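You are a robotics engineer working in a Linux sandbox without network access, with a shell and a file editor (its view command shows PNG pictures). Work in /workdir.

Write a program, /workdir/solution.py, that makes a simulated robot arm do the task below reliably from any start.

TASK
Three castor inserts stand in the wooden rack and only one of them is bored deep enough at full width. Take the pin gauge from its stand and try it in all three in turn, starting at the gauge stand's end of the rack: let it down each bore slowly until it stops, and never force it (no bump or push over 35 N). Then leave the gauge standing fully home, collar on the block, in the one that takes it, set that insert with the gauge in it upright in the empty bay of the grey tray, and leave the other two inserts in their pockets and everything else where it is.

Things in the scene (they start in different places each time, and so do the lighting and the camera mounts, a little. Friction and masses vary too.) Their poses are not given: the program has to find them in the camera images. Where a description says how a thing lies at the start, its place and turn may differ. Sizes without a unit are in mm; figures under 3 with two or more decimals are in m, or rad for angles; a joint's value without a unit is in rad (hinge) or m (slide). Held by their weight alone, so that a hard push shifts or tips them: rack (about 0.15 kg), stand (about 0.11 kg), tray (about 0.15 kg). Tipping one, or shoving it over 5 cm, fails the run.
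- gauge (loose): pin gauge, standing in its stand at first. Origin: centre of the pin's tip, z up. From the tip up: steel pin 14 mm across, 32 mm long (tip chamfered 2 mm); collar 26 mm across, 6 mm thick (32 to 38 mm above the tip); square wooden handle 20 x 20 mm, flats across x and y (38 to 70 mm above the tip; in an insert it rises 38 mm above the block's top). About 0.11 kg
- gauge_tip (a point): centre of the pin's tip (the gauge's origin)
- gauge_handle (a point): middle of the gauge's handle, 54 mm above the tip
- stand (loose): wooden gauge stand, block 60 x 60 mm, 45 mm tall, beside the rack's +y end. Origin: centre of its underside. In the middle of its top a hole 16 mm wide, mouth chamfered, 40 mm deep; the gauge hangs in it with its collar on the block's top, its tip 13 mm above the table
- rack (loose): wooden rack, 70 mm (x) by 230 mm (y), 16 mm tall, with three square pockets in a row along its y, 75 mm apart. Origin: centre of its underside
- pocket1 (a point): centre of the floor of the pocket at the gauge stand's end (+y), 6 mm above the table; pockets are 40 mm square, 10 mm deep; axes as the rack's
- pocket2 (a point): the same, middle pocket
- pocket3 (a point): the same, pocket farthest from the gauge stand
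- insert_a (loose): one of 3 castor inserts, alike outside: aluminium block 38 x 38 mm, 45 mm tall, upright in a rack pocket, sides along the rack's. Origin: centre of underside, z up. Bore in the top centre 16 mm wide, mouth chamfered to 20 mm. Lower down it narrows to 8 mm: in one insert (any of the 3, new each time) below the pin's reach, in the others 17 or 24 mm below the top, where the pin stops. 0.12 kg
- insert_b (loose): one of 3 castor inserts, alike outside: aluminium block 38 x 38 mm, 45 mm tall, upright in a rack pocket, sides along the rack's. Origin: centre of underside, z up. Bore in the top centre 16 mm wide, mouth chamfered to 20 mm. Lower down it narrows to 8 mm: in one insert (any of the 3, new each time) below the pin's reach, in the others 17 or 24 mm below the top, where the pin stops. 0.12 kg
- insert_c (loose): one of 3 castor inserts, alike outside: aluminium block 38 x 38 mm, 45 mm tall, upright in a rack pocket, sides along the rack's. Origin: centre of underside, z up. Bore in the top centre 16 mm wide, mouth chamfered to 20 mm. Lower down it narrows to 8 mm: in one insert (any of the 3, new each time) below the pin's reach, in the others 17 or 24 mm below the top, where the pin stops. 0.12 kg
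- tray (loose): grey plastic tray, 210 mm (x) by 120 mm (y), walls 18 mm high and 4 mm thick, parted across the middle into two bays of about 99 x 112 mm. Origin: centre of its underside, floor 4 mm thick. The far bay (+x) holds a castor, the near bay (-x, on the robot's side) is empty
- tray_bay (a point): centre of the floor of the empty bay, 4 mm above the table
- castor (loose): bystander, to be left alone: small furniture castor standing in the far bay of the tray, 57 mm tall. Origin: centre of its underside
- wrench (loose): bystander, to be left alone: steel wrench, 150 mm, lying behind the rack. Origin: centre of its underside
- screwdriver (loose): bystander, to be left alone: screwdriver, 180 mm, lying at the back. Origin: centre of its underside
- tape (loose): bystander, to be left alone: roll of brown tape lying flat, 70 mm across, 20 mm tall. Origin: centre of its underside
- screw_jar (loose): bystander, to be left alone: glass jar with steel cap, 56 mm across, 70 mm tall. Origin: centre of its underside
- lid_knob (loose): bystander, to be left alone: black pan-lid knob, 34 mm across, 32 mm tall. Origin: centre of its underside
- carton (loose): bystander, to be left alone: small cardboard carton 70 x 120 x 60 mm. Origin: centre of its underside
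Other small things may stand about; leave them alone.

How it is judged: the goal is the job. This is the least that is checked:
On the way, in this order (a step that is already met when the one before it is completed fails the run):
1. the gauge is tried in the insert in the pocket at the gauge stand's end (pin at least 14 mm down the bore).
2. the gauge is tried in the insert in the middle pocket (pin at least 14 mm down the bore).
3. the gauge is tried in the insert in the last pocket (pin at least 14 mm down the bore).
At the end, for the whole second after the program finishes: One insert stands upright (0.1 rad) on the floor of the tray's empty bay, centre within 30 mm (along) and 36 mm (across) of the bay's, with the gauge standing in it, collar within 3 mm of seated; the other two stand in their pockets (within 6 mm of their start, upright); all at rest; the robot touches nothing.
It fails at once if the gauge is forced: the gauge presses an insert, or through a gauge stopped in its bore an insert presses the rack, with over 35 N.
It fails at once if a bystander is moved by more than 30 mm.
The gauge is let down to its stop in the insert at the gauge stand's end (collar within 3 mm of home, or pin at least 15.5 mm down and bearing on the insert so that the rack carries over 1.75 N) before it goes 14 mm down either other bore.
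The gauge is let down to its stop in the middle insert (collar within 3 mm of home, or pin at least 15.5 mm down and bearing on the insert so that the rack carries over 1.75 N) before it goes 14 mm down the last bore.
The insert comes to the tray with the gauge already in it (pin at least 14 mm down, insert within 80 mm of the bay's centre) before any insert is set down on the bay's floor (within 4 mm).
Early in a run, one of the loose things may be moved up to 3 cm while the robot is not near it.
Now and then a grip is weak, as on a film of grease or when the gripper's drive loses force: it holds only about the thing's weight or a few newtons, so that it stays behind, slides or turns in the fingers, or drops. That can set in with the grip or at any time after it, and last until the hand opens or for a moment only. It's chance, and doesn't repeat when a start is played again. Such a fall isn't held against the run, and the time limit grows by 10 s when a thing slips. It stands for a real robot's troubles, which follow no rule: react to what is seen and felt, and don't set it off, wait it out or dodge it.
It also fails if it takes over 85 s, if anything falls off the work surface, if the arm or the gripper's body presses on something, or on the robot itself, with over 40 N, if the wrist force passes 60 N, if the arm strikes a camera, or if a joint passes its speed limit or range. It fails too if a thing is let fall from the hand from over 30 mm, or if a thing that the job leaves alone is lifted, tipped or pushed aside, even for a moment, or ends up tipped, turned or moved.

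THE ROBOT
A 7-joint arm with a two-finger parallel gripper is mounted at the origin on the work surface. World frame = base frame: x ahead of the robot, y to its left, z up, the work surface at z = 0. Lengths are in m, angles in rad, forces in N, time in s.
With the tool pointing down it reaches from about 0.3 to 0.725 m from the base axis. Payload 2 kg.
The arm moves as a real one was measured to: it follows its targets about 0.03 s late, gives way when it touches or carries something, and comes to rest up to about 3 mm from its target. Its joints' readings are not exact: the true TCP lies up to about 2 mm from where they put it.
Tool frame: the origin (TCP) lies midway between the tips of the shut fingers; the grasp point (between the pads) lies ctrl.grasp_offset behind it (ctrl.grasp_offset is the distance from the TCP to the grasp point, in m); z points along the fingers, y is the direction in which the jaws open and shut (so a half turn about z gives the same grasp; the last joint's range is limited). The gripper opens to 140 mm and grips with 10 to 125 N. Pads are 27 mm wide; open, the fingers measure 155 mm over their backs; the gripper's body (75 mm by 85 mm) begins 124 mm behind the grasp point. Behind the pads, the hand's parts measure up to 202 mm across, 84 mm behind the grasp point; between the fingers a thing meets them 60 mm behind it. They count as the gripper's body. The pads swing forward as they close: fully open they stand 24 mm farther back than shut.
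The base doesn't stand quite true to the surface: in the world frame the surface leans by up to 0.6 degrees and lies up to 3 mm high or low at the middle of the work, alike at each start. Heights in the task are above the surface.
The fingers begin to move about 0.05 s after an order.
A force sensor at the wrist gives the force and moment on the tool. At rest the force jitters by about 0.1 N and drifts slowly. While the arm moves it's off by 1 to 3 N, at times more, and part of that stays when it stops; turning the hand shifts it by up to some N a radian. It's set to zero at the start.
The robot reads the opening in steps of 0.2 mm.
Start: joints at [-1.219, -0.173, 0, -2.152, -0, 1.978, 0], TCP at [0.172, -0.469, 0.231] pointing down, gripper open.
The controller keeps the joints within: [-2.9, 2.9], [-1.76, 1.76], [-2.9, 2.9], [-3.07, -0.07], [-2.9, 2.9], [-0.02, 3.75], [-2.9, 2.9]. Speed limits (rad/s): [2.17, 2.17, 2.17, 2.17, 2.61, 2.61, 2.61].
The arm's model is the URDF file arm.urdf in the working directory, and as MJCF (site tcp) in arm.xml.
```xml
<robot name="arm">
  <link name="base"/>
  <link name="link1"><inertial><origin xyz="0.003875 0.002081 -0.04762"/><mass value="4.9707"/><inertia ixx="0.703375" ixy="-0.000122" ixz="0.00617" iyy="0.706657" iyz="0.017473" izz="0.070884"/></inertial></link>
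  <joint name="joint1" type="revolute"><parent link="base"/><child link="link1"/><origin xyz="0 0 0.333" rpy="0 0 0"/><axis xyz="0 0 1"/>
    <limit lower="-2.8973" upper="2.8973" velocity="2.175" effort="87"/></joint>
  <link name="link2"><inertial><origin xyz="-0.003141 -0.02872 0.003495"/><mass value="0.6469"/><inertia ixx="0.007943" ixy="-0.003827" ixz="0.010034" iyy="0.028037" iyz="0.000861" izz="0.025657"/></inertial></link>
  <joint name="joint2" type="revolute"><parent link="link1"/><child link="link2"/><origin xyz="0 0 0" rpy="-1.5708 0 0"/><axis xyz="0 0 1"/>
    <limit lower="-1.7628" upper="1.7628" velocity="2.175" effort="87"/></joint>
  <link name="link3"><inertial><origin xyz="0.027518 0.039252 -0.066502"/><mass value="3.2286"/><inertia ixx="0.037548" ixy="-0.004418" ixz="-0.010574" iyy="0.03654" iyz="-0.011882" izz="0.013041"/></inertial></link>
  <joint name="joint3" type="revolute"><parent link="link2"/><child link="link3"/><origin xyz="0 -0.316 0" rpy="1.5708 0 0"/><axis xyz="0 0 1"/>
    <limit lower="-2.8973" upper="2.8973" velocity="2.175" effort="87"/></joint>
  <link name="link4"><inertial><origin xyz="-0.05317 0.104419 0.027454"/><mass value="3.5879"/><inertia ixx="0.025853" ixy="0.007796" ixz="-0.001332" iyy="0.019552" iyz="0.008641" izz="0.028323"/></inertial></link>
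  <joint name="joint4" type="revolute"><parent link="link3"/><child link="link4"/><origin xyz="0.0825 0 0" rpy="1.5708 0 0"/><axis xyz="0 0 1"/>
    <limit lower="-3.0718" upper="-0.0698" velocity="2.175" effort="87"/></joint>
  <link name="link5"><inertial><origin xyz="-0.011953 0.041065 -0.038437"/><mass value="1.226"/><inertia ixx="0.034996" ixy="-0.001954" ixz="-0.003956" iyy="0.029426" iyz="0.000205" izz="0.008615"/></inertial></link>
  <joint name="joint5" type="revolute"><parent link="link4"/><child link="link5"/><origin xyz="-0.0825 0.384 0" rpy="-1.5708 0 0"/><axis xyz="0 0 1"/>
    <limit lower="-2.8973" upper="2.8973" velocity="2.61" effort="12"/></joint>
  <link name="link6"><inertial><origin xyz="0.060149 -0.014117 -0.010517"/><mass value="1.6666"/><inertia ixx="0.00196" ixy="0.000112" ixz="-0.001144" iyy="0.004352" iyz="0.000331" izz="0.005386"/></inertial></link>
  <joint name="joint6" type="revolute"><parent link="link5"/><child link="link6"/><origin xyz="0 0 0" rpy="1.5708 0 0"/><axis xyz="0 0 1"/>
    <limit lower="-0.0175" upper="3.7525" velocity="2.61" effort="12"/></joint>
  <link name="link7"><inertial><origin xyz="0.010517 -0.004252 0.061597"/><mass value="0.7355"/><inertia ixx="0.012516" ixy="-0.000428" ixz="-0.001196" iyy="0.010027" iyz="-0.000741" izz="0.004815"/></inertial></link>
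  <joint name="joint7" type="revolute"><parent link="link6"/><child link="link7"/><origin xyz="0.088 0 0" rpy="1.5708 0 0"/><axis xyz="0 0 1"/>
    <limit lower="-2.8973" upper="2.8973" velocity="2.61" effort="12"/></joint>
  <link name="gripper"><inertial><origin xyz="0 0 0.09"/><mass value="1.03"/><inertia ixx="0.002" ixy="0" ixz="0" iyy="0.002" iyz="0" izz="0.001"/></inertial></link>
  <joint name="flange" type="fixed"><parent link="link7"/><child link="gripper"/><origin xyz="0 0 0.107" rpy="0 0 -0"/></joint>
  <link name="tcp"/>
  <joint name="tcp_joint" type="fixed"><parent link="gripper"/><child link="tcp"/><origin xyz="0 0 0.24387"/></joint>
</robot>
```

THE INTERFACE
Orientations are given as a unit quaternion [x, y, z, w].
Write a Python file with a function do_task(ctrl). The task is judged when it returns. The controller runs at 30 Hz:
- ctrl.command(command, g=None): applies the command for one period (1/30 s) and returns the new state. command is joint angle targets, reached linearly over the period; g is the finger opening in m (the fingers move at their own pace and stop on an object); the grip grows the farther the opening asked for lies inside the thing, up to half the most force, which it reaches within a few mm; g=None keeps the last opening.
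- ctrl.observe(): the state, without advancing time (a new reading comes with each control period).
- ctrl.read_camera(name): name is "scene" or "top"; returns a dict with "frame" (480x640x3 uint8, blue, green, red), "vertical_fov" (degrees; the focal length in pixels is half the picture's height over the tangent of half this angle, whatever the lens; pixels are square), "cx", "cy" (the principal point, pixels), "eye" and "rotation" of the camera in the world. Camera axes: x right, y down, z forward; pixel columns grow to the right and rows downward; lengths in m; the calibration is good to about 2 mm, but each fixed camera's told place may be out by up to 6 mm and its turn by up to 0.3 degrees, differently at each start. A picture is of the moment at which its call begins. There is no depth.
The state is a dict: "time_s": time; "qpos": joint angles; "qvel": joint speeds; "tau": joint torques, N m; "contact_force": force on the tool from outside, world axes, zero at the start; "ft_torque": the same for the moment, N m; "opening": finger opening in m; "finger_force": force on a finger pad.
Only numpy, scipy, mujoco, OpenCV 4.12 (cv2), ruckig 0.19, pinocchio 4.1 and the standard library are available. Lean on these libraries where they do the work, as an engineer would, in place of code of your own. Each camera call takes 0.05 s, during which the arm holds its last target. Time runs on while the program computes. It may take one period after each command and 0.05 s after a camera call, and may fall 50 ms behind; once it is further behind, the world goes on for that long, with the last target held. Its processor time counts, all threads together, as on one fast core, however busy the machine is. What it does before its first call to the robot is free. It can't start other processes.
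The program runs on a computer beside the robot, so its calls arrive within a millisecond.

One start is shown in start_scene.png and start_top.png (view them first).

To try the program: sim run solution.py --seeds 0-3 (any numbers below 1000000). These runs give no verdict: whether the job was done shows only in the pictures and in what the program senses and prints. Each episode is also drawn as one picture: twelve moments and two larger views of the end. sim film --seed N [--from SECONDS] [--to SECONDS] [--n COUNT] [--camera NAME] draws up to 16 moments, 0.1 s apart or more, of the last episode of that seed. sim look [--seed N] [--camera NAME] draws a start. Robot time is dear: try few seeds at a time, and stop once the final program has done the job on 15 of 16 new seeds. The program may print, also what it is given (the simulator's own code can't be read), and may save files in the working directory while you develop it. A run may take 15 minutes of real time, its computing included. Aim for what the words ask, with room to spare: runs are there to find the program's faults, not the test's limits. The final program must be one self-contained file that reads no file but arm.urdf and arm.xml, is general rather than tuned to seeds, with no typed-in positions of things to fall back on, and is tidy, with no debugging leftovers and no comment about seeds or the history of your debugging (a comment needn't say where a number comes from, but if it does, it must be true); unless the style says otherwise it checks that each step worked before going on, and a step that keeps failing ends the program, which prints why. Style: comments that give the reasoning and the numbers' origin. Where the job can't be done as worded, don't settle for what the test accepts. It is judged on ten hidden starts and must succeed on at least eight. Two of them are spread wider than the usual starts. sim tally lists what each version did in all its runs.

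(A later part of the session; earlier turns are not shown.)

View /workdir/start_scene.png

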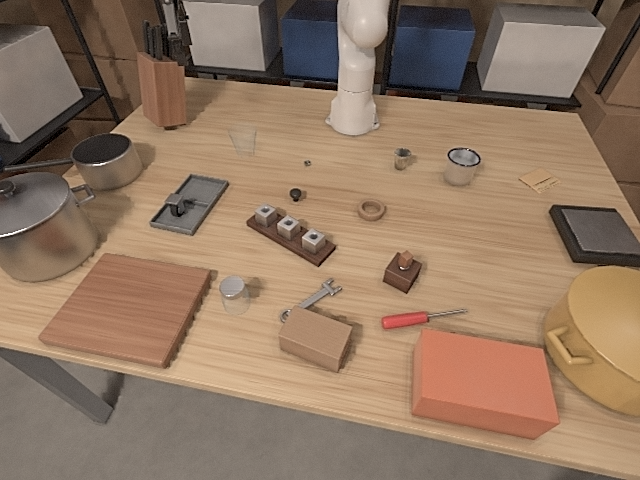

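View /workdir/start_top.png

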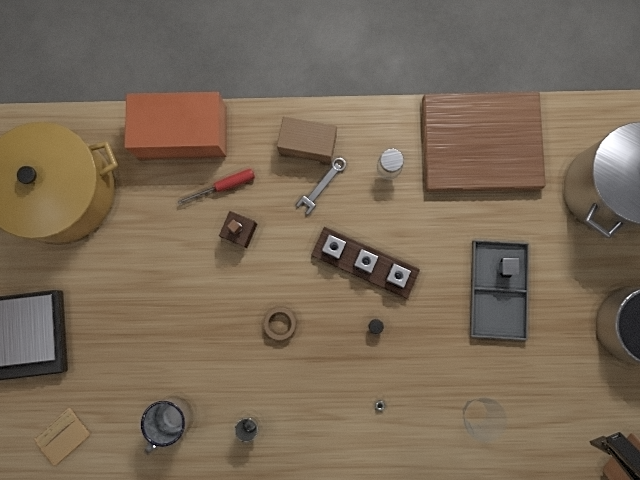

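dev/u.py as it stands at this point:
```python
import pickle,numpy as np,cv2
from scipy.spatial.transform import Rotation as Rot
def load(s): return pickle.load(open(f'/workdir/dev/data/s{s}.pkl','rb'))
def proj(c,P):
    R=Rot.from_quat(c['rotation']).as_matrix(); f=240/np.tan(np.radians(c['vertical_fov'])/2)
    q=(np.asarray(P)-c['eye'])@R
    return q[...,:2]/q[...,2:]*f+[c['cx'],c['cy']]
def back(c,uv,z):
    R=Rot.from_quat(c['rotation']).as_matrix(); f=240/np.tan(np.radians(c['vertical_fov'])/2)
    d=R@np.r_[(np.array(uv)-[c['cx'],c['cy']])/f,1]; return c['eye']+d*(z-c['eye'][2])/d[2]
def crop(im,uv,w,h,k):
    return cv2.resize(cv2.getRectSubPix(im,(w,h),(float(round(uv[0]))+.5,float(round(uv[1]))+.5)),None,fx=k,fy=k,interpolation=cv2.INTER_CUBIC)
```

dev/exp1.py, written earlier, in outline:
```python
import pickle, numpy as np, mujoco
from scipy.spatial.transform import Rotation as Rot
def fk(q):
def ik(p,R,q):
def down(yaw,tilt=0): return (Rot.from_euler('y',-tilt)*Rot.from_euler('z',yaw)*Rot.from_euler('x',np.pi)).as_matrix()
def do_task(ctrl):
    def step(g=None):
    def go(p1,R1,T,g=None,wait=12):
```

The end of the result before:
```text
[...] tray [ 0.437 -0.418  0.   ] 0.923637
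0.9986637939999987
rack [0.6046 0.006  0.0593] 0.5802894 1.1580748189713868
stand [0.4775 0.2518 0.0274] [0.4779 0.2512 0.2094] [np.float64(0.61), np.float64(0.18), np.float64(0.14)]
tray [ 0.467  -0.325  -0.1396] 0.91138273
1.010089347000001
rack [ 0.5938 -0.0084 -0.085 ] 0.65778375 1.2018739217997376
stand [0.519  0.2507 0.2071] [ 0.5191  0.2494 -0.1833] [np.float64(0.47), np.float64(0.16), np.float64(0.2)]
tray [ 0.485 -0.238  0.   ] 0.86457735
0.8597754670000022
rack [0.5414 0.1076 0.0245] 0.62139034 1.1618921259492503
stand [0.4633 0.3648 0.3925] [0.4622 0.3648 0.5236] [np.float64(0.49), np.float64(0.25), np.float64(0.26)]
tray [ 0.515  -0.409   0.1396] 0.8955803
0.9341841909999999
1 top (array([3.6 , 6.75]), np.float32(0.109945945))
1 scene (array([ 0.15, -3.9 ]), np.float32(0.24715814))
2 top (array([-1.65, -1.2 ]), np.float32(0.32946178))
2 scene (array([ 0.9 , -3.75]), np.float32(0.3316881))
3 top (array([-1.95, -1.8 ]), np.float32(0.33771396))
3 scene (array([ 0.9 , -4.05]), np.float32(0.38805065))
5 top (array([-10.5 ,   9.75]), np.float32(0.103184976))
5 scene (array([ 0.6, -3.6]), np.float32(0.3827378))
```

```bash
cd /workdir; cat > dev/p_arm.py <<'E'


def has_moved(before, now, boxes):
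    """Whether a thing has left its place between two pictures of one camera."""
    pixels = before.project(edge_ends(boxes).reshape(-1, 3))
    (x0, y0), (x1, y1) = pixels.min(0).astype(int) - 2, pixels.max(0).astype(int) + 4
    reach = 20  # pixels; 3 cm is about 15

    def detail(view, margin):  # a high-pass, so that the arm's soft shadow doesn't count
        grey = view.log.mean(2)
        grey = np.pad(cv2.GaussianBlur(grey, (0, 0), 0.7) - cv2.GaussianBlur(grey, (0, 0), 2.5), reach)
        return grey[y0 + reach - margin:y1 + reach + margin, x0 + reach - margin:x1 + reach + margin]

    match = cv2.matchTemplate(detail(now, reach), detail(before, 0), cv2.TM_CCOEFF_NORMED)
    _, best, _, place = cv2.minMaxLoc(match)
    print('   match', round(best,2), np.array(place)-reach)
    return place != (reach, reach) or best < 0.4


# --------------------------------------------------------------------------------------- arm

class Slipped(Exception):
    """The thing in the hand is no longer held as it was gripped."""


def tool_rotation(yaw, tilt):
    """Fingers down, jaws along y, then tilted about the jaws' axis and turned about z."""
    return Rotation.from_euler("ZYX", [yaw, tilt, np.pi]).as_matrix()


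class Arm:
    """Cartesian motion on top of the joint-target interface. A pose is (x, y, z, yaw, tilt)."""

    JOINT_STEP = 0.75 * DT * np.array([2.17] * 4 + [2.61] * 3)  # three quarters of the limits
    JOINT_MARGIN = 0.03

    def __init__(self, ctrl):
        self.ctrl = ctrl
        self.model = mujoco.MjModel.from_xml_path("arm.xml")
        self.data = mujoco.MjData(self.model)
        self.state = ctrl.observe()
        self.q = np.array(self.state["qpos"])
        self.tcp, self.rot = self.fk(self.q)
        self.pose = np.r_[self.tcp, np.arctan2(self.rot[1, 0], self.rot[0, 0]), 0.0]
        self.last_goal = self.tcp.copy()
        self.trim = np.zeros(3)
        self.forces = deque([self.state["contact_force"]], maxlen=6)
        self.opening = self.state["opening"]
        self.held = None  # the opening at which the thing in the hand was gripped

    def fk(self, q):
        self.data.qpos[:] = q
        mujoco.mj_kinematics(self.model, self.data)
        return self.data.site_xpos[0].copy(), self.data.site_xmat[0].reshape(3, 3).copy()

    def ik(self, position, rot, q):
        """Damped Newton steps; the seventh equation keeps joint 3 near 0, the elbow upright."""
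        jacobian = np.zeros((7, 7))
        jacobian[6, 2] = 0.1
        for _ in range(40):
            tcp, now = self.fk(q)
            mujoco.mj_comPos(self.model, self.data)
            mujoco.mj_jacSite(self.model, self.data, jacobian[:3], jacobian[3:6], 0)
            error = np.r_[position - tcp, Rotation.from_matrix(rot @ now.T).as_rotvec(), -0.1 * q[2]]
            if abs(error).max() < 2e-5:
                break
            step = np.linalg.solve(jacobian.T @ jacobian + 1e-5 * np.eye(7), jacobian.T @ error)
            q = q + step / max(1, abs(step).max() / 0.3)
        low, high = self.model.jnt_range.T
        if abs(error[:6]).max() > MM or (q < low + self.JOINT_MARGIN).any() or (q > high - self.JOINT_MARGIN).any():
            raise Failure(f"the arm cannot reach {np.round(position, 3)}")
        return q

    def tick(self, trim=(1, 1, 1)):
        """One period towards self.pose (more if a joint would be too fast)."""
        q = self.ik(self.pose[:3] + self.trim, tool_rotation(*self.pose[3:]), self.q)
        periods = max(1, int(np.ceil(abs((q - self.q) / self.JOINT_STEP).max())))
        for target in np.linspace(self.q, q, periods + 1)[1:]:
            self.state = self.ctrl.command(target, self.opening)
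        self.q = q
        self.tcp, self.rot = self.fk(self.state["qpos"])
        self.forces.append(self.state["contact_force"])
        # Joint friction leaves the arm short of its target, so the error is integrated away.
        # The arm runs one period late, hence the last goal; fast moves would only wind it up.
        if np.linalg.norm(self.pose[:3] - self.last_goal) < 0.08 * DT:
            self.trim = np.clip(self.trim + 0.15 * np.multiply(trim, self.last_goal - self.tcp), -5 * MM, 5 * MM)
        self.last_goal = self.pose[:3].copy()
        if self.held and self.state["opening"] < self.held - 4 * MM:
            self.held = None
            raise Slipped("it left the fingers")

    def force(self, periods=6):
        return np.mean(list(self.forces)[-periods:], axis=0)

    def wait(self, seconds, trim=(1, 1, 1)):
        for _ in range(round(seconds / DT)):
            self.tick(trim)

    def settle(self):
        for _ in range(20):
            self.tick()
            if np.linalg.norm(self.tcp - self.pose[:3]) < 0.35 * MM:
                break

    def at(self, xy=None, z=None, yaw=None, tilt=None):
        """The present pose with some parts replaced."""
        xy = self.pose[:2] if xy is None else xy[:2]
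        return np.r_[xy, [old if new is None else new for old, new in zip(self.pose[2:], (z, yaw, tilt))]]

    def move(self, *poses, speed=0.4):
        """Straight, jerk-limited moves through the poses, rounding the corners by 6 mm."""
        planner, request, out = Ruckig(5, DT), InputParameter(5), OutputParameter(5)
        request.synchronization = Synchronization.Phase
        request.current_position = self.pose.tolist()
        request.max_velocity = [speed] * 3 + [1.4, 0.7]
        request.max_acceleration = [1.2] * 3 + [5, 2.5]
        request.max_jerk = [10] * 3 + [40, 20]
        for number, pose in enumerate(poses, 1):
            request.target_position = pose.tolist()
            result = Result.Working
            while result == Result.Working:
                result = planner.update(request, out)
                out.pass_to_input(request)
                self.pose = np.array(out.new_position)
                self.tick()
                if np.linalg.norm(self.force(1)) > 20:
                    raise Failure("the hand ran into something")
                if number < len(poses) and np.linalg.norm((self.pose - pose)[:3]) < 6 * MM:
                    break

    def feel_down(self, lowest, slow_below, push=4.0):
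        """Lower the hand until it meets `push` newtons; returns the TCP's height there, or
        None if it reaches `lowest` freely. It gives way sideways, so that a chamfer can lead
        it without dragging the light furniture along."""
        zero, speed = self.force(), 0.0
        while self.pose[2] > lowest:
            cruise = 0.05 if self.pose[2] > slow_below else 0.014
            speed = np.clip(cruise, speed - 0.4 * DT, speed + 0.3 * DT)
            self.pose[2] -= speed * DT
            side = (self.force(2) - zero)[:2]
            excess = max(0, np.linalg.norm(side) - 1.0)  # below 1 N it is the sensor's own error
            if excess:
                self.pose[:2] += side / np.linalg.norm(side) * min(4 * MM * excess, 0.015) * DT
            self.tick(trim=(not excess, not excess, 0))
            if self.force(1)[2] - zero[2] > push:
                self.wait(0.13, trim=0)
                if self.force(2)[2] - zero[2] > 0.6 * push:  # it lasts, so it was no passing rub
                    print('   stop', np.round(self.tcp*1e3,1), np.round(self.force(2)-zero,1), np.round((self.pose[:3]-self.tcp)*1e3,1))
                    return self.tcp[2]
                speed = 0.0
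        return None

    def set_fingers(self, opening):
        self.held, self.opening = None, opening
        for _ in range(25):
            self.tick(trim=0)
            if abs(self.state["opening"] - opening) < MM:
                break

    def grip(self, width):
        """Close on a thing of the given width, the last millimetres slowly; True if it is there."""
        self.held = None
        for self.opening in np.r_[np.arange(width + 8 * MM, width - 3 * MM, -MM), [width - 10 * MM] * 8]:
            self.tick(trim=0)
        print('   grip', self.state['opening'], self.state['finger_force'], np.round(self.force(),1))
        if abs(self.state["opening"] - width) < 2.5 * MM:
            self.held = self.state["opening"]
        return self.held is not None
E
cat > dev/p_task.py <<'E'


# --------------------------------------------------------------------------------------- job

GRIP_DEPTH = 30.5 * MM
TIP_DROP = GAUGE_LENGTH - GRIP_DEPTH


class Job:
    def __init__(self, ctrl):
        self.ctrl, self.arm = ctrl, Arm(ctrl)
        self.shift = {"top": np.zeros(2), "scene": np.zeros(2)}
        self.surface = 0.0

    def say(self, text):
        print(f"{self.arm.state['time_s']:5.1f} s  {text}")

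    def look(self, name):
        return View(self.ctrl.read_camera(name), self.shift[name])

    def run(self):
        arm = self.arm
        top, scene = self.look("top"), self.look("scene")
        rack = find_rack(top, (0.52, 0), 0.36)
        stand, handle = find_stand(top, (0.52, rack[1] + 0.25), 0.3, rack)
        tray = find_tray(top, (0.5, rack[1] - 0.3), 0.36)
        mid = (stand[:2] + rack[:2]) / 2
        cands = [np.r_[mid + d, 0.14] for d in itertools.product(np.arange(-0.1, 0.05, 0.02), np.arange(-0.06, 0.07, 0.02))]
        def merit(p):
            patch = np.array(list(itertools.product(range(-14, 15, 2), repeat=2)))[None]
            return sum(np.percentile(v.sample(v.project(p) + patch)[..., 2], 3) - np.median(v.log[..., 2]) for v in (top, scene)) - 3 * np.linalg.norm(p[:2] - mid)
        spot = max(cands, key=merit)
        arm.opening = 0.0
        arm.move(np.r_[spot, -np.pi / 2, 0.65], speed=0.5)
        arm.wait(0.2, trim=0)
        for name, view in (("top", top), ("scene", scene)):
            self.shift[name], score = fingertip_shift(self.look(name), arm.tcp, arm.rot)
            view.centre += self.shift[name]
            self.say(f"{name} {self.shift[name]} {score}")
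        rack = find_rack(top, rack[:2], 0.15)
        stand, handle = find_stand(top, stand[:2], 0.07, rack)
        tray = find_tray(top, tray[:2], 0.16)
        z = STAND_TOP + HANDLE_RISE
        xy = (stand[:2] + handle[:2]) / 2
        arm.move(np.r_[xy, z + 0.035, wrap(handle[2], np.pi / 2), 0])
        has_moved(scene, self.look("scene"), stand_model(stand))
        arm.move(arm.at(z=z + 0.009))
        arm.settle()
        zt = arm.feel_down(z - 0.01, 1)
        self.surface = zt - z
        self.say(f"surface {self.surface}")
        arm.opening = 0.044
        arm.move(arm.at(z=zt + 0.001))
        arm.set_fingers(0.044)
        arm.move(arm.at(z=zt - GRIP_DEPTH), speed=0.08)
        arm.settle()
        arm.wait(.2)
        # development: touch measure
        f0 = arm.force()
        for arm.opening in np.arange(0.032, 0.019, -0.0005):
            arm.tick(trim=0)
        arm.grip(0.02) if False else None
        arm.opening = 0.01; arm.wait(.3, 0); arm.held = arm.state['opening']; print(arm.held, arm.state['finger_force'], arm.force()-f0, arm.tcp[2]-zt)
        self.look("scene")
        high = self.surface + INSERT_TOP + TIP_DROP + 0.02
        depths = []
        def trial(p):
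            arm.move(arm.at(z=high)); self.look("scene")
            arm.move(arm.at(p, high, p[2]))
            arm.settle()
            has_moved(scene, self.look("scene"), [block(p, INSERT_TOP, INSERT_WIDTH, INSERT_HEIGHT)])
            z0 = self.surface + INSERT_TOP + TIP_DROP
            z = arm.feel_down(z0 - 0.04, z0 + 0.006, 5)
            self.say(f"depth {1e3 * (z0 - z):.1f} dxy {1e3 * (arm.tcp[:2] - p[:2])}")
            return z0 - z
        for p in pockets(rack):
            depths.append(trial(p))
        k = int(np.argmax(depths))
        if k != 2:
            trial(pockets(rack)[k])
        seat = arm.tcp[2]
        arm.set_fingers(0.056)
        has_moved(scene, self.look("scene"), [block(tray, 0.018, 0.12, 0.018)])
        grip_z = seat - 0.0075 - 0.027
        arm.move(arm.at(pockets(rack)[k], z=grip_z), speed=0.08)
        arm.settle()
        arm.grip(INSERT_WIDTH)
        self.look("scene")
        arm.move(arm.at(z=grip_z + 0.06), speed=.15)
        self.look("scene")
        arm.move(arm.at(along(tray, BAY_OFFSET, 0), yaw=tray[2]))
        self.look("scene")
        arm.move(arm.at(z=grip_z + 0.012))
        arm.settle()
        z = arm.feel_down(grip_z - 0.012, 1, 5)
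        self.say(f"placed {z - grip_z}")
        arm.set_fingers(0.06)
        arm.move(arm.at(z=0.14), arm.at((0.3, -0.15), z=0.22))
        self.look("top"); self.look("scene")
        self.say("done")


def do_task(ctrl):
    Job(ctrl).run()
E
cat > dev/p_rec.py <<'E'


_do = do_task
def do_task(ctrl):
    import pickle, traceback
    class Rec:
        grasp_offset = ctrl.grasp_offset
        log, pics = [], []
        def observe(s): return ctrl.observe()
        def command(s, q, g=None):
            r = ctrl.command(q, g); s.log.append((np.array(q), g, r)); return r
        def read_camera(s, n):
            st = ctrl.observe(); r = ctrl.read_camera(n); s.pics.append((n, st, r)); return r
    r = Rec(); np.set_printoptions(precision=4, suppress=True)
    try: _do(r)
    except Exception: print(traceback.format_exc())
    k = '%.5f' % r.pics[0][2]['eye'][0]; print('REC', k)
    pickle.dump((r.log, r.pics), open(f'/workdir/dev/data/r{k}.pkl', 'wb'))
E
cat > dev/go.sh <<'E'
cd /workdir; cat ${SRC:-dev/p_vision.py dev/p_arm.py dev/p_task.py} $EXTRA dev/p_rec.py > dev/run.py
sim run dev/run.py --seeds $1 > dev/run.log; cat dev/run.log
python - <<'P'
import re,os
for s,k in re.findall(r'seed (\d+): (?:(?!\nseed \d+:).)*?REC (\S+)',open('dev/run.log').read(),re.S): os.rename(f'dev/data/r{k}.pkl',f'dev/data/run{s}.pkl')
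P
E
bash dev/go.sh 0-1
```

```text
seed 0: ran (32.67 s, 0.43 s of it while the program computed)
  peaks (forces smoothed over 0.04 s; joint_speed as a share of its limit): {'wrist_N': 6.39, 'joint_speed': 0.78}
  printed:
    rack [ 0.596 -0.032 -0.15 ] 0.71872735 1.291870307520336
    stand [ 0.5253  0.2677 -0.1411] [ 0.5244  0.268  -0.2094] [np.float64(0.75), np.float64(0.24), np.float64(0.26)]
    tray [ 0.53  -0.263  0.   ] 0.9087759
      2.3 s  top [ 0.45 -3.3 ] 0.19289959967136383
      2.3 s  scene [-0.45 -3.9 ] 0.33608344197273254
    rack [ 0.589 -0.031 -0.15 ] 0.7384816 1.29435066606339
    stand [ 0.5186  0.2684 -0.1471] [ 0.518   0.2687 -0.2094] [np.float64(0.76), np.float64(0.33), np.float64(0.23)]
    tray [ 0.524 -0.263  0.   ] 0.9243683
       match 0.99 [0 0]
       stop [518.7 268.8  82.9] [-0.3  0.   3.6] [-0.4 -0.2 -2.4]
      6.2 s  surface -0.00014396143676269346
    0.01755 62.049007415771484 [-0.3391 -0.0301  1.2472] -0.029914544179864833
       match 0.93 [0 0]
       stop [600.6  43.1  66.4] [-0.9  0.1  6. ] [-0.3  0.  -3.8]
     14.0 s  depth 24.0 dxy [ 0.3465 -0.0294]
       match 0.91 [0 0]
       stop [589.  -30.8  73.3] [-1.7  0.6  6. ] [-0.7  0.5 -3.8]
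     18.1 s  depth 17.0 dxy [0.0006 0.1836]
       match 0.9 [0 0]
       stop [ 578.1 -105.2   58.6] [-0.8  0.2  5.7] [-0.4  0.1 -3.9]
     23.4 s  depth 31.8 dxy [ 0.353  -0.0734]
       match 0.86 [0 0]
       grip 0.03555 62.06724688410759 [-0.6 -0.7  0.5]
       stop [ 473.  -263.4   23.1] [-1.1  0.6  5.8] [-0.5  0.4 -4. ]
     29.6 s  placed -0.0009596807996706848
     31.3 s  done
    REC 0.47634
seed 1: ran (33.36 s, 0.42 s of it while the program computed)
  peaks (forces smoothed over 0.04 s; joint_speed as a share of its limit): {'wrist_N': 6.63, 'joint_speed': 0.69}
  printed:
    rack [ 0.5822 -0.0755  0.1395] 0.55167985 1.2959025023491852
    stand [0.5926 0.1662 0.0026] [ 0.5914  0.1667 -0.3272] [np.float64(0.55), np.float64(0.26), np.float64(0.23)]
    tray [ 0.53   -0.4175  0.0698] 0.89226663
      2.2 s  top [-2.1   3.15] 0.2291858047246933
      2.2 s  scene [-2.25  0.15] 0.40465933084487915
    rack [ 0.5888 -0.0799  0.1395] 0.55577064 1.2982124341254146
    stand [0.5992 0.1617 0.0126] [ 0.5979  0.1623 -0.3272] [np.float64(0.56), np.float64(0.26), np.float64(0.23)]
    tray [ 0.539  -0.4235  0.0698] 0.8923944
       match 0.99 [0 0]
       stop [599.  162.1  82.5] [-1.4  0.   4.9] [-0.4 -0.1 -3.3]
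      6.1 s  surface -0.000522049577098907
    0.01755 62.066155672073364 [-0.3474 -0.1254  0.5593] -0.029729696982982445
       match 0.97 [0 0]
       stop [578.8  -6.1  66.6] [-1.  -0.2  6.3] [-0.3 -0.  -4. ]
     13.7 s  depth 23.3 dxy [ 0.4528 -0.5346]
       match 0.94 [0 0]
       stop [588.9 -80.   73.6] [-1.2 -0.4  6.3] [-0.2  0.1 -3.9]
     17.9 s  depth 16.4 dxy [ 0.1884 -0.0831]
       match 0.95 [0 0]
       stop [ 599.4 -154.2   58.7] [-1.2 -0.5  5.9] [-0.2 -0.1 -3.6]
     23.1 s  depth 31.2 dxy [ 0.2225 -0.0438]
       match 0.93 [0 0]
       grip 0.03555 61.84284746646881 [ 0.6 -0.1  0.1]
       stop [ 487.8 -427.4   23.5] [-1.7  1.4  6.3] [-0.4  0.6 -4.2]
     30.0 s  placed -0.0007795676512551732
     32.0 s  done
    REC 0.45805
seed 0 drawn, picture: /workdir/pics/film_17_0.png
seed 1 drawn, picture: /workdir/pics/film_17_1.png
2 run
```

View /workdir/pics/film_17_0.png

```bash
cd /workdir; cat > dev/show.py <<'E'
import sys; sys.path.insert(0,'dev')
from u import *
from exp1 import fk
rows=[]
for s in sys.argv[1:]:
    log,pics=pickle.load(open(f'dev/data/run{s}.pkl','rb')); r=[]
    for n,st,d in pics[2:]:
        p,R=fk(st['qpos']); im=crop(d['frame'],proj(d,p-[0,0,.01]),44,70,5); cv2.putText(im,'%.1f'%st['time_s'],(2,14),0,.5,(0,255,0)); r.append(im)
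    r+=[r[0]*0]*(-len(r)%7)
    rows+=[np.hstack(r[i:i+7]) for i in range(0,len(r),7)]
cv2.imwrite('dev/m.png',np.vstack(rows))
E
python dev/show.py 0 1; python - <<'E'
import sys; sys.path.insert(0,'dev')
from u import *
from exp1 import fk
log,pics=pickle.load(open('dev/data/run0.pkl','rb'))
for q,g,s in log:
    if 7.6<s['time_s']<9.3 or 12.6<s['time_s']<14.5: print(round(s['time_s'],2),round(g,4),s['opening'],round(s['finger_force'],1),np.round(1e3*fk(s['qpos'])[0],1),np.round(s['contact_force'],2),np.round(s['ft_torque'],2))
E
```

View /workdir/dev/m.png

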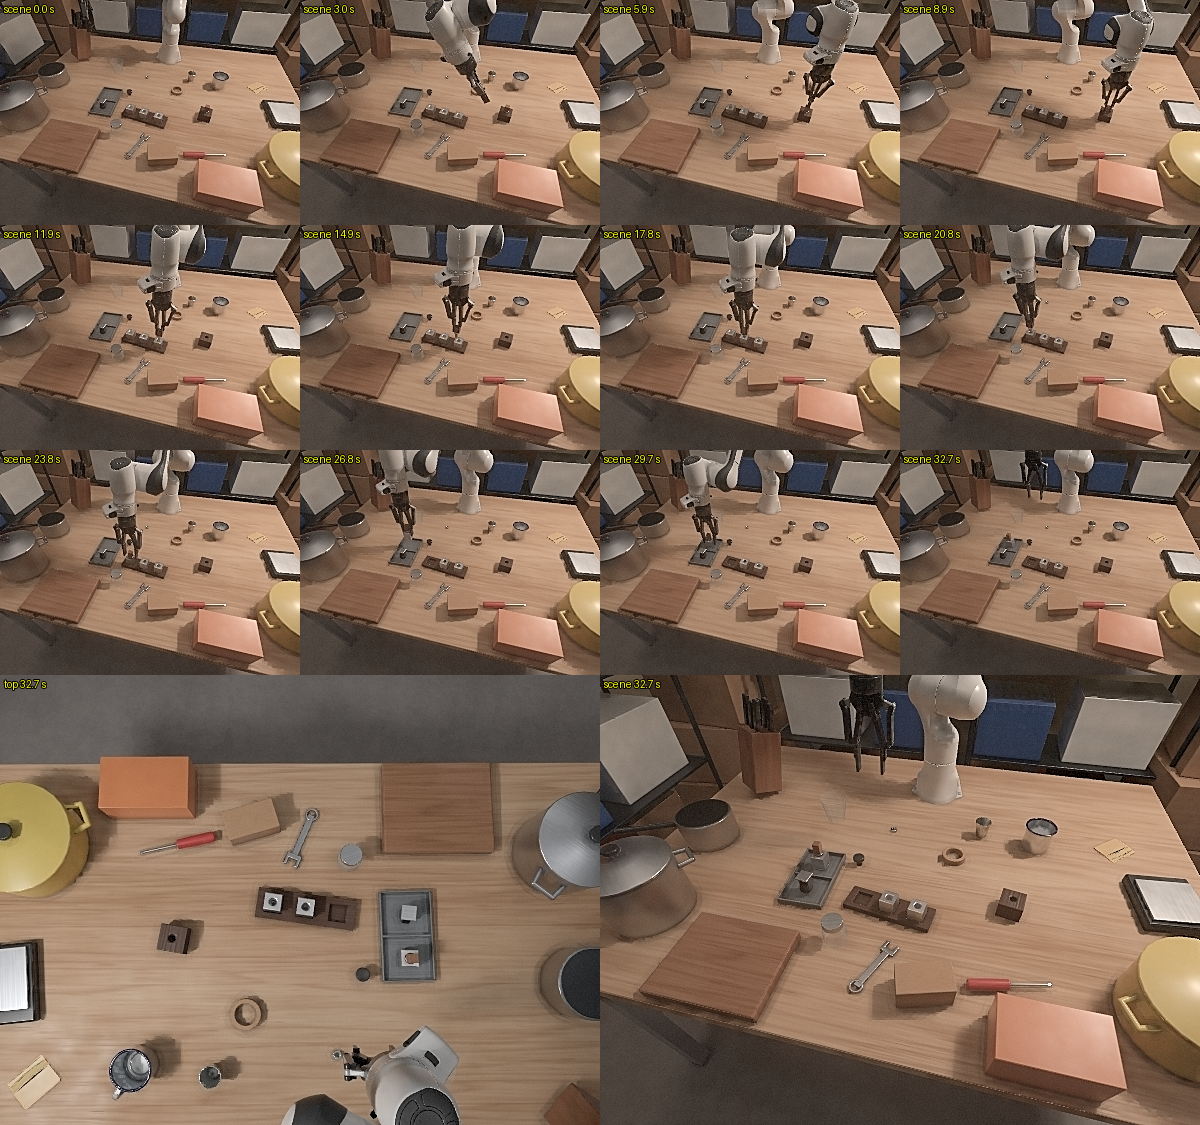

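```text
7.62 0.044 0.0441 0.0 [518.  268.4  52.4] [-0.5  -0.1  -0.04] [-0.09  0.06 -0.01]
7.65 0.044 0.0441 0.0 [518.1 268.4  52.5] [-0.54 -0.32 -0.02] [-0.09  0.04  0.01]
7.68 0.044 0.0441 0.0 [518.1 268.5  52.6] [-0.64 -0.16  0.05] [-0.09  0.05  0.01]
7.72 0.044 0.0441 0.0 [518.1 268.5  52.6] [-0.13  0.07 -0.08] [-0.09  0.02  0.  ]
7.75 0.044 0.0441 0.0 [518.1 268.5  52.6] [-0.57 -0.05 -0.24] [-0.07  0.06 -0.01]
7.78 0.044 0.0441 0.0 [518.2 268.5  52.6] [-0.31 -0.03 -0.5 ] [-0.1   0.05 -0.  ]
7.82 0.044 0.0441 0.0 [518.1 268.5  52.6] [-0.35  0.17 -0.08] [-0.1   0.04 -0.  ]
7.85 0.044 0.0441 0.0 [518.2 268.5  52.6] [-0.49 -0.17 -0.27] [-0.09  0.05  0.  ]
7.88 0.032 0.0441 0.0 [518.1 268.5  52.6] [-0.42 -0.42 -0.02] [-0.1   0.05  0.  ]
7.92 0.0315 0.041625 0.0 [518.1 268.5  52.6] [-0.46  0.25 -0.17] [-0.08  0.07  0.01]
7.95 0.031 0.033975 0.0 [518.1 268.5  52.6] [-0.24  0.03 -0.19] [-0.09  0.06 -0.  ]
7.98 0.0305 0.0315 0.0 [518.1 268.5  52.6] [-0.28 -0.15 -0.33] [-0.09  0.06  0.  ]
8.02 0.03 0.0306 0.0 [518.1 268.5  52.6] [-0.35 -0.22  0.1 ] [-0.1   0.06  0.01]
8.05 0.0295 0.03015 0.0 [518.2 268.4  52.6] [-0.3   0.15 -0.3 ] [-0.09  0.04  0.  ]
8.08 0.029 0.0297 0.0 [518.1 268.5  52.6] [-0.18 -0.06 -0.16] [-0.08  0.02 -0.01]
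8.12 0.0285 0.029249999999999998 0.0 [518.1 268.5  52.6] [-0.46  0.03 -0.11] [-0.09  0.05  0.01]
8.15 0.028 0.028575 0.1 [518.2 268.4  52.6] [-0.73 -0.16 -0.02] [-0.17  0.11  0.01]
8.18 0.0275 0.028125 0.0 [518.2 268.4  52.6] [-0.73 -0.34 -0.11] [-0.12  0.12  0.02]
8.22 0.027 0.027674999999999998 0.3 [518.2 268.4  52.6] [-1.03 -0.65  0.53] [-0.29  0.2   0.01]
8.25 0.0265 0.027225 0.2 [518.2 268.4  52.6] [-0.94 -1.01  0.47] [-0.3   0.17  0.02]
8.28 0.026 0.026775 0.2 [518.3 268.3  52.6] [-1.18 -0.85  0.1 ] [-0.3   0.19  0.01]
8.32 0.0255 0.026099999999999998 0.2 [518.3 268.3  52.6] [-1.2  -0.75  0.37] [-0.3  0.2 -0. ]
8.35 0.025 0.02565 0.2 [518.3 268.2  52.6] [-1.43 -1.12  0.74] [-0.31  0.22  0.  ]
8.38 0.0245 0.0252 0.2 [518.3 268.3  52.6] [-1.4  -0.77  0.5 ] [-0.29  0.2   0.  ]
8.42 0.024 0.024749999999999998 0.2 [518.3 268.3  52.6] [-1.21 -0.79  0.43] [-0.3   0.2   0.01]
8.45 0.0235 0.024075 0.2 [518.3 268.3  52.7] [-1.28 -0.75  0.68] [-0.3   0.21 -0.  ]
8.48 0.023 0.023625 0.2 [518.3 268.3  52.6] [-1.21 -0.87  0.48] [-0.29  0.21 -0.01]
8.52 0.0225 0.023174999999999998 0.2 [518.3 268.3  52.6] [-1.39 -0.83  0.22] [-0.29  0.21 -0.01]
8.55 0.022 0.022725 0.2 [518.3 268.3  52.6] [-1.36 -0.8   0.2 ] [-0.31  0.2   0.01]
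8.58 0.0215 0.022275 0.2 [518.3 268.3  52.6] [-1.22 -0.54  0.24] [-0.3   0.19  0.  ]
8.62 0.021 0.0216 0.2 [518.3 268.3  52.6] [-1.39 -1.19  0.4 ] [-0.29  0.2   0.  ]
8.65 0.0205 0.02115 0.2 [518.3 268.3  52.7] [-1.19 -1.12  0.18] [-0.29  0.2   0.01]
8.68 0.02 0.0207 0.2 [518.3 268.3  52.6] [-1.35 -0.85  0.26] [-0.3   0.21  0.  ]
8.72 0.0195 0.02025 1.3 [518.3 268.3  52.7] [-1.3  -0.93  0.89] [-0.35  0.29  0.01]
8.75 0.01 0.019799999999999998 5.2 [518.3 268.3  52.7] [-0.96 -0.73  1.36] [-0.37  0.23  0.02]
8.78 0.01 0.018224999999999998 45.4 [518.4 268.4  52.8] [-2.02 -1.4   6.12] [-0.67  0.78 -0.01]
8.82 0.01 0.01755 61.9 [518.8 268.5  53.3] [-0.78  0.   -0.59] [-0.14  0.06  0.02]
8.85 0.01 0.01755 61.9 [518.8 268.5  53.2] [-1.18  0.01 -1.38] [-0.11  0.17 -0.01]
8.88 0.01 0.01755 62.5 [518.6 268.4  52.9] [-1.   -0.29  2.78] [-0.27  0.27  0.02]
8.92 0.01 0.01755 62.1 [518.7 268.5  53. ] [-0.44 -0.04  1.59] [-0.08 -0.06  0.01]
8.95 0.01 0.01755 62.1 [518.7 268.5  53. ] [-0.79  0.07  1.27] [-0.09  0.05  0.01]
8.98 0.01 0.01755 62.1 [518.7 268.4  53. ] [-0.64 -0.13  1.16] [-0.08  0.03  0.01]
9.02 0.01 0.01755 62.0 [518.7 268.4  52.9] [-0.48  0.02  0.93] [-0.08  0.03  0.  ]
9.1 0.01 0.01755 62.1 [518.7 268.5  53. ] [-0.57  0.19  0.87] [-0.08  0.02  0.01]
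9.13 0.01 0.01755 62.0 [518.7 268.5  53. ] [-0.61  0.    0.81] [-0.1   0.02  0.01]
9.17 0.01 0.01755 62.0 [518.8 268.5  53. ] [-0.77 -0.22 -0.31] [-0.14  0.12  0.02]
9.2 0.01 0.01755 61.9 [518.9 268.6  53.2] [-0.69 -0.38 -2.2 ] [-0.11  0.1   0.01]
9.23 0.01 0.01755 61.9 [519.1 268.6  53.8] [-0.98 -0.14 -3.45] [-0.15  0.13  0.01]
9.27 0.01 0.01755 61.9 [519.3 268.7  55.6] [ 0.03 -0.39 -4.15] [-0.15  0.14 -0.  ]
12.63 0.01 0.01755 61.9 [600.2  43.2  81.9] [-0.97  0.04 -0.61] [-0.16  0.07  0.  ]
12.67 0.01 0.01755 61.9 [600.2  43.2  81.4] [-1.12 -0.55 -1.2 ] [-0.16  0.06  0.01]
12.7 0.01 0.01755 61.9 [600.2  43.2  81. ] [-0.67 -0.6  -1.12] [-0.16  0.09  0.02]
12.73 0.01 0.01755 61.9 [600.2  43.2  80.5] [-0.95 -0.42 -0.98] [-0.16  0.06  0.01]
12.77 0.01 0.01755 61.9 [600.2  43.2  80. ] [-0.82 -0.3  -0.93] [-0.15  0.08  0.  ]
12.8 0.01 0.01755 61.9 [600.2  43.2  79.5] [-0.79  0.09 -0.98] [-0.15  0.06  0.01]
12.83 0.01 0.01755 61.9 [600.2  43.2  79. ] [-0.85 -0.19 -0.76] [-0.16  0.06  0.01]
12.87 0.01 0.01755 61.9 [600.2  43.2  78.6] [-0.85 -0.39 -0.99] [-0.14  0.07 -0.  ]
12.9 0.01 0.01755 61.9 [600.2  43.2  78.1] [-0.68 -0.13 -1.11] [-0.17  0.08 -0.  ]
12.93 0.01 0.01755 61.9 [600.2  43.2  77.7] [-0.74 -0.37 -1.13] [-0.15  0.08 -0.01]
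12.97 0.01 0.01755 61.9 [600.2  43.2  77.2] [-0.43 -0.64 -0.51] [-0.15  0.08 -0.  ]
13.0 0.01 0.01755 61.9 [600.2  43.2  76.7] [-0.5  -0.75 -1.06] [-0.16  0.06  0.02]
13.03 0.01 0.01755 61.9 [600.2  43.2  76.3] [-0.54 -0.5  -0.8 ] [-0.15  0.08  0.  ]
13.07 0.01 0.01755 61.9 [600.2  43.2  75.8] [-0.19 -0.04 -1.  ] [-0.15  0.09  0.01]
13.1 0.01 0.01755 61.9 [600.2  43.2  75.3] [-0.49  0.08 -1.34] [-0.15  0.1  -0.  ]
13.13 0.01 0.01755 61.9 [600.2  43.1  74.9] [-0.78 -0.27 -0.62] [-0.17  0.09 -0.01]
13.17 0.01 0.01755 61.9 [600.2  43.2  74.4] [-0.83 -0.14 -0.69] [-0.15  0.09  0.  ]
13.2 0.01 0.01755 61.9 [600.2  43.2  73.9] [-0.7  -0.2  -0.71] [-0.15  0.09 -0.01]
13.23 0.01 0.01755 61.9 [600.2  43.2  73.5] [-0.65 -0.22 -1.28] [-0.16  0.08  0.01]
13.27 0.01 0.01755 61.9 [600.2  43.2  73. ] [-1.12 -0.03 -1.27] [-0.16  0.09  0.01]
13.3 0.01 0.01755 61.9 [600.2  43.2  72.5] [-0.49 -0.67 -1.67] [-0.18  0.1   0.  ]
13.33 0.01 0.01755 61.9 [600.2  43.1  72.1] [-0.88 -0.39 -1.17] [-0.16  0.11  0.01]
13.37 0.01 0.01755 61.9 [600.2  43.1  71.6] [-0.88 -0.18 -1.19] [-0.17  0.1  -0.  ]
13.4 0.01 0.01755 61.9 [600.2  43.1  71.2] [-0.84 -0.32 -1.08] [-0.16  0.1   0.01]
13.43 0.01 0.01755 61.9 [600.2  43.2  70.6] [-1.33  0.02 -0.65] [-0.18  0.11  0.01]
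13.47 0.01 0.01755 61.9 [600.2  43.2  70.2] [-1.24  0.05 -0.91] [-0.18  0.13  0.02]
13.5 0.01 0.01755 61.9 [600.2  43.2  69.8] [-1.1  -0.11 -1.17] [-0.16  0.11  0.02]
13.53 0.01 0.01755 61.9 [600.2  43.2  69.3] [-0.96  0.34 -1.41] [-0.18  0.1   0.02]
13.57 0.01 0.01755 61.9 [600.2  43.1  68.8] [-1.21 -0.03 -1.21] [-0.17  0.11 -0.  ]
13.6 0.01 0.01755 61.9 [600.2  43.1  68.3] [-0.92 -0.3  -1.38] [-0.17  0.1   0.01]
13.63 0.01 0.01755 61.9 [600.2  43.1  67.9] [-0.98 -0.31 -1.26] [-0.16  0.1   0.  ]
13.67 0.01 0.01755 61.9 [600.2  43.1  67.4] [-0.6  -0.38 -1.17] [-0.15  0.11  0.01]
13.7 0.01 0.01755 61.9 [600.2  43.1  67. ] [-0.67 -0.42 -1.17] [-0.16  0.11 -0.01]
13.73 0.01 0.01755 62.4 [600.2  43.1  66.5] [-1.39 -0.12  2.61] [-0.13  0.26  0.  ]
13.77 0.01 0.01755 62.2 [600.4  43.1  66.5] [-1.34 -0.29  2.15] [-0.14  0.28  0.  ]
13.8 0.01 0.01755 62.2 [600.5  43.2  66.5] [-1.36 -0.55  1.92] [-0.17  0.3   0.  ]
13.83 0.01 0.01755 62.2 [600.6  43.2  66.5] [-1.44 -0.36  2.18] [-0.17  0.29  0.01]
13.87 0.01 0.01755 62.2 [600.5  43.2  66.4] [-1.24 -0.31  2.88] [-0.15  0.29  0.01]
13.9 0.01 0.01755 62.3 [600.5  43.1  66.4] [-1.53 -0.45  3.85] [-0.16  0.36 -0.01]
13.93 0.01 0.01755 62.4 [600.6  43.2  66.4] [-1.61 -0.2   4.55] [-0.2   0.44 -0.  ]
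13.97 0.01 0.01755 62.4 [600.5  43.2  66.3] [-1.77 -0.55  4.34] [-0.21  0.44  0.01]
14.0 0.01 0.01755 62.4 [600.5  43.1  66.4] [-1.55 -0.34  4.32] [-0.21  0.44  0.02]
14.03 0.01 0.01755 62.4 [600.6  43.1  66.4] [-1.79 -0.28  4.47] [-0.21  0.47  0.  ]
14.07 0.01 0.01755 62.4 [600.5  43.1  66.3] [-1.72 -0.37  4.29] [-0.21  0.45  0.02]
14.1 0.01 0.01755 62.4 [600.5  43.1  66.3] [-1.83 -0.34  4.59] [-0.2   0.45  0.  ]
14.13 0.01 0.01755 62.4 [600.6  43.1  66.4] [-1.53 -0.38  4.25] [-0.2   0.44 -0.01]
14.17 0.01 0.01755 62.4 [600.6  43.2  66.4] [-1.56 -0.12  2.73] [-0.19  0.39  0.01]
14.2 0.01 0.01755 62.0 [600.7  43.1  66.8] [-0.62 -0.1  -1.77] [-0.16  0.12  0.01]
14.23 0.01 0.01755 62.0 [601.   43.2  67.6] [-1.04 -0.22 -3.41] [-0.14  0.12 -0.  ]
14.27 0.01 0.01755 62.0 [601.4  43.2  69.6] [-1.2  -1.28 -4.76] [-0.16  0.17  0.01]
14.3 0.01 0.01755 61.9 [601.7  43.2  73.4] [-1.06  0.2  -4.52] [-0.26  0.35  0.  ]
14.33 0.01 0.01755 61.9 [601.7  43.2  79. ] [-1.05 -0.14 -3.4 ] [-0.19  0.3   0.  ]
14.37 0.01 0.01755 61.9 [601.7  43.1  86.1] [-1.6  -0.47 -3.23] [-0.21  0.31  0.01]
14.4 0.01 0.01755 61.9 [601.8  43.2  94.1] [ 0.21 -1.81 -2.  ] [-0.09  0.07  0.  ]
14.43 0.01 0.01755 61.9 [602.   43.2 102.1] [-0.65  0.57 -1.28] [-0.09 -0.01  0.01]
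14.47 0.01 0.01755 61.9 [602.   43.2 108.9] [ 0.37 -0.02  3.08] [-0.09 -0.03  0.01]
```

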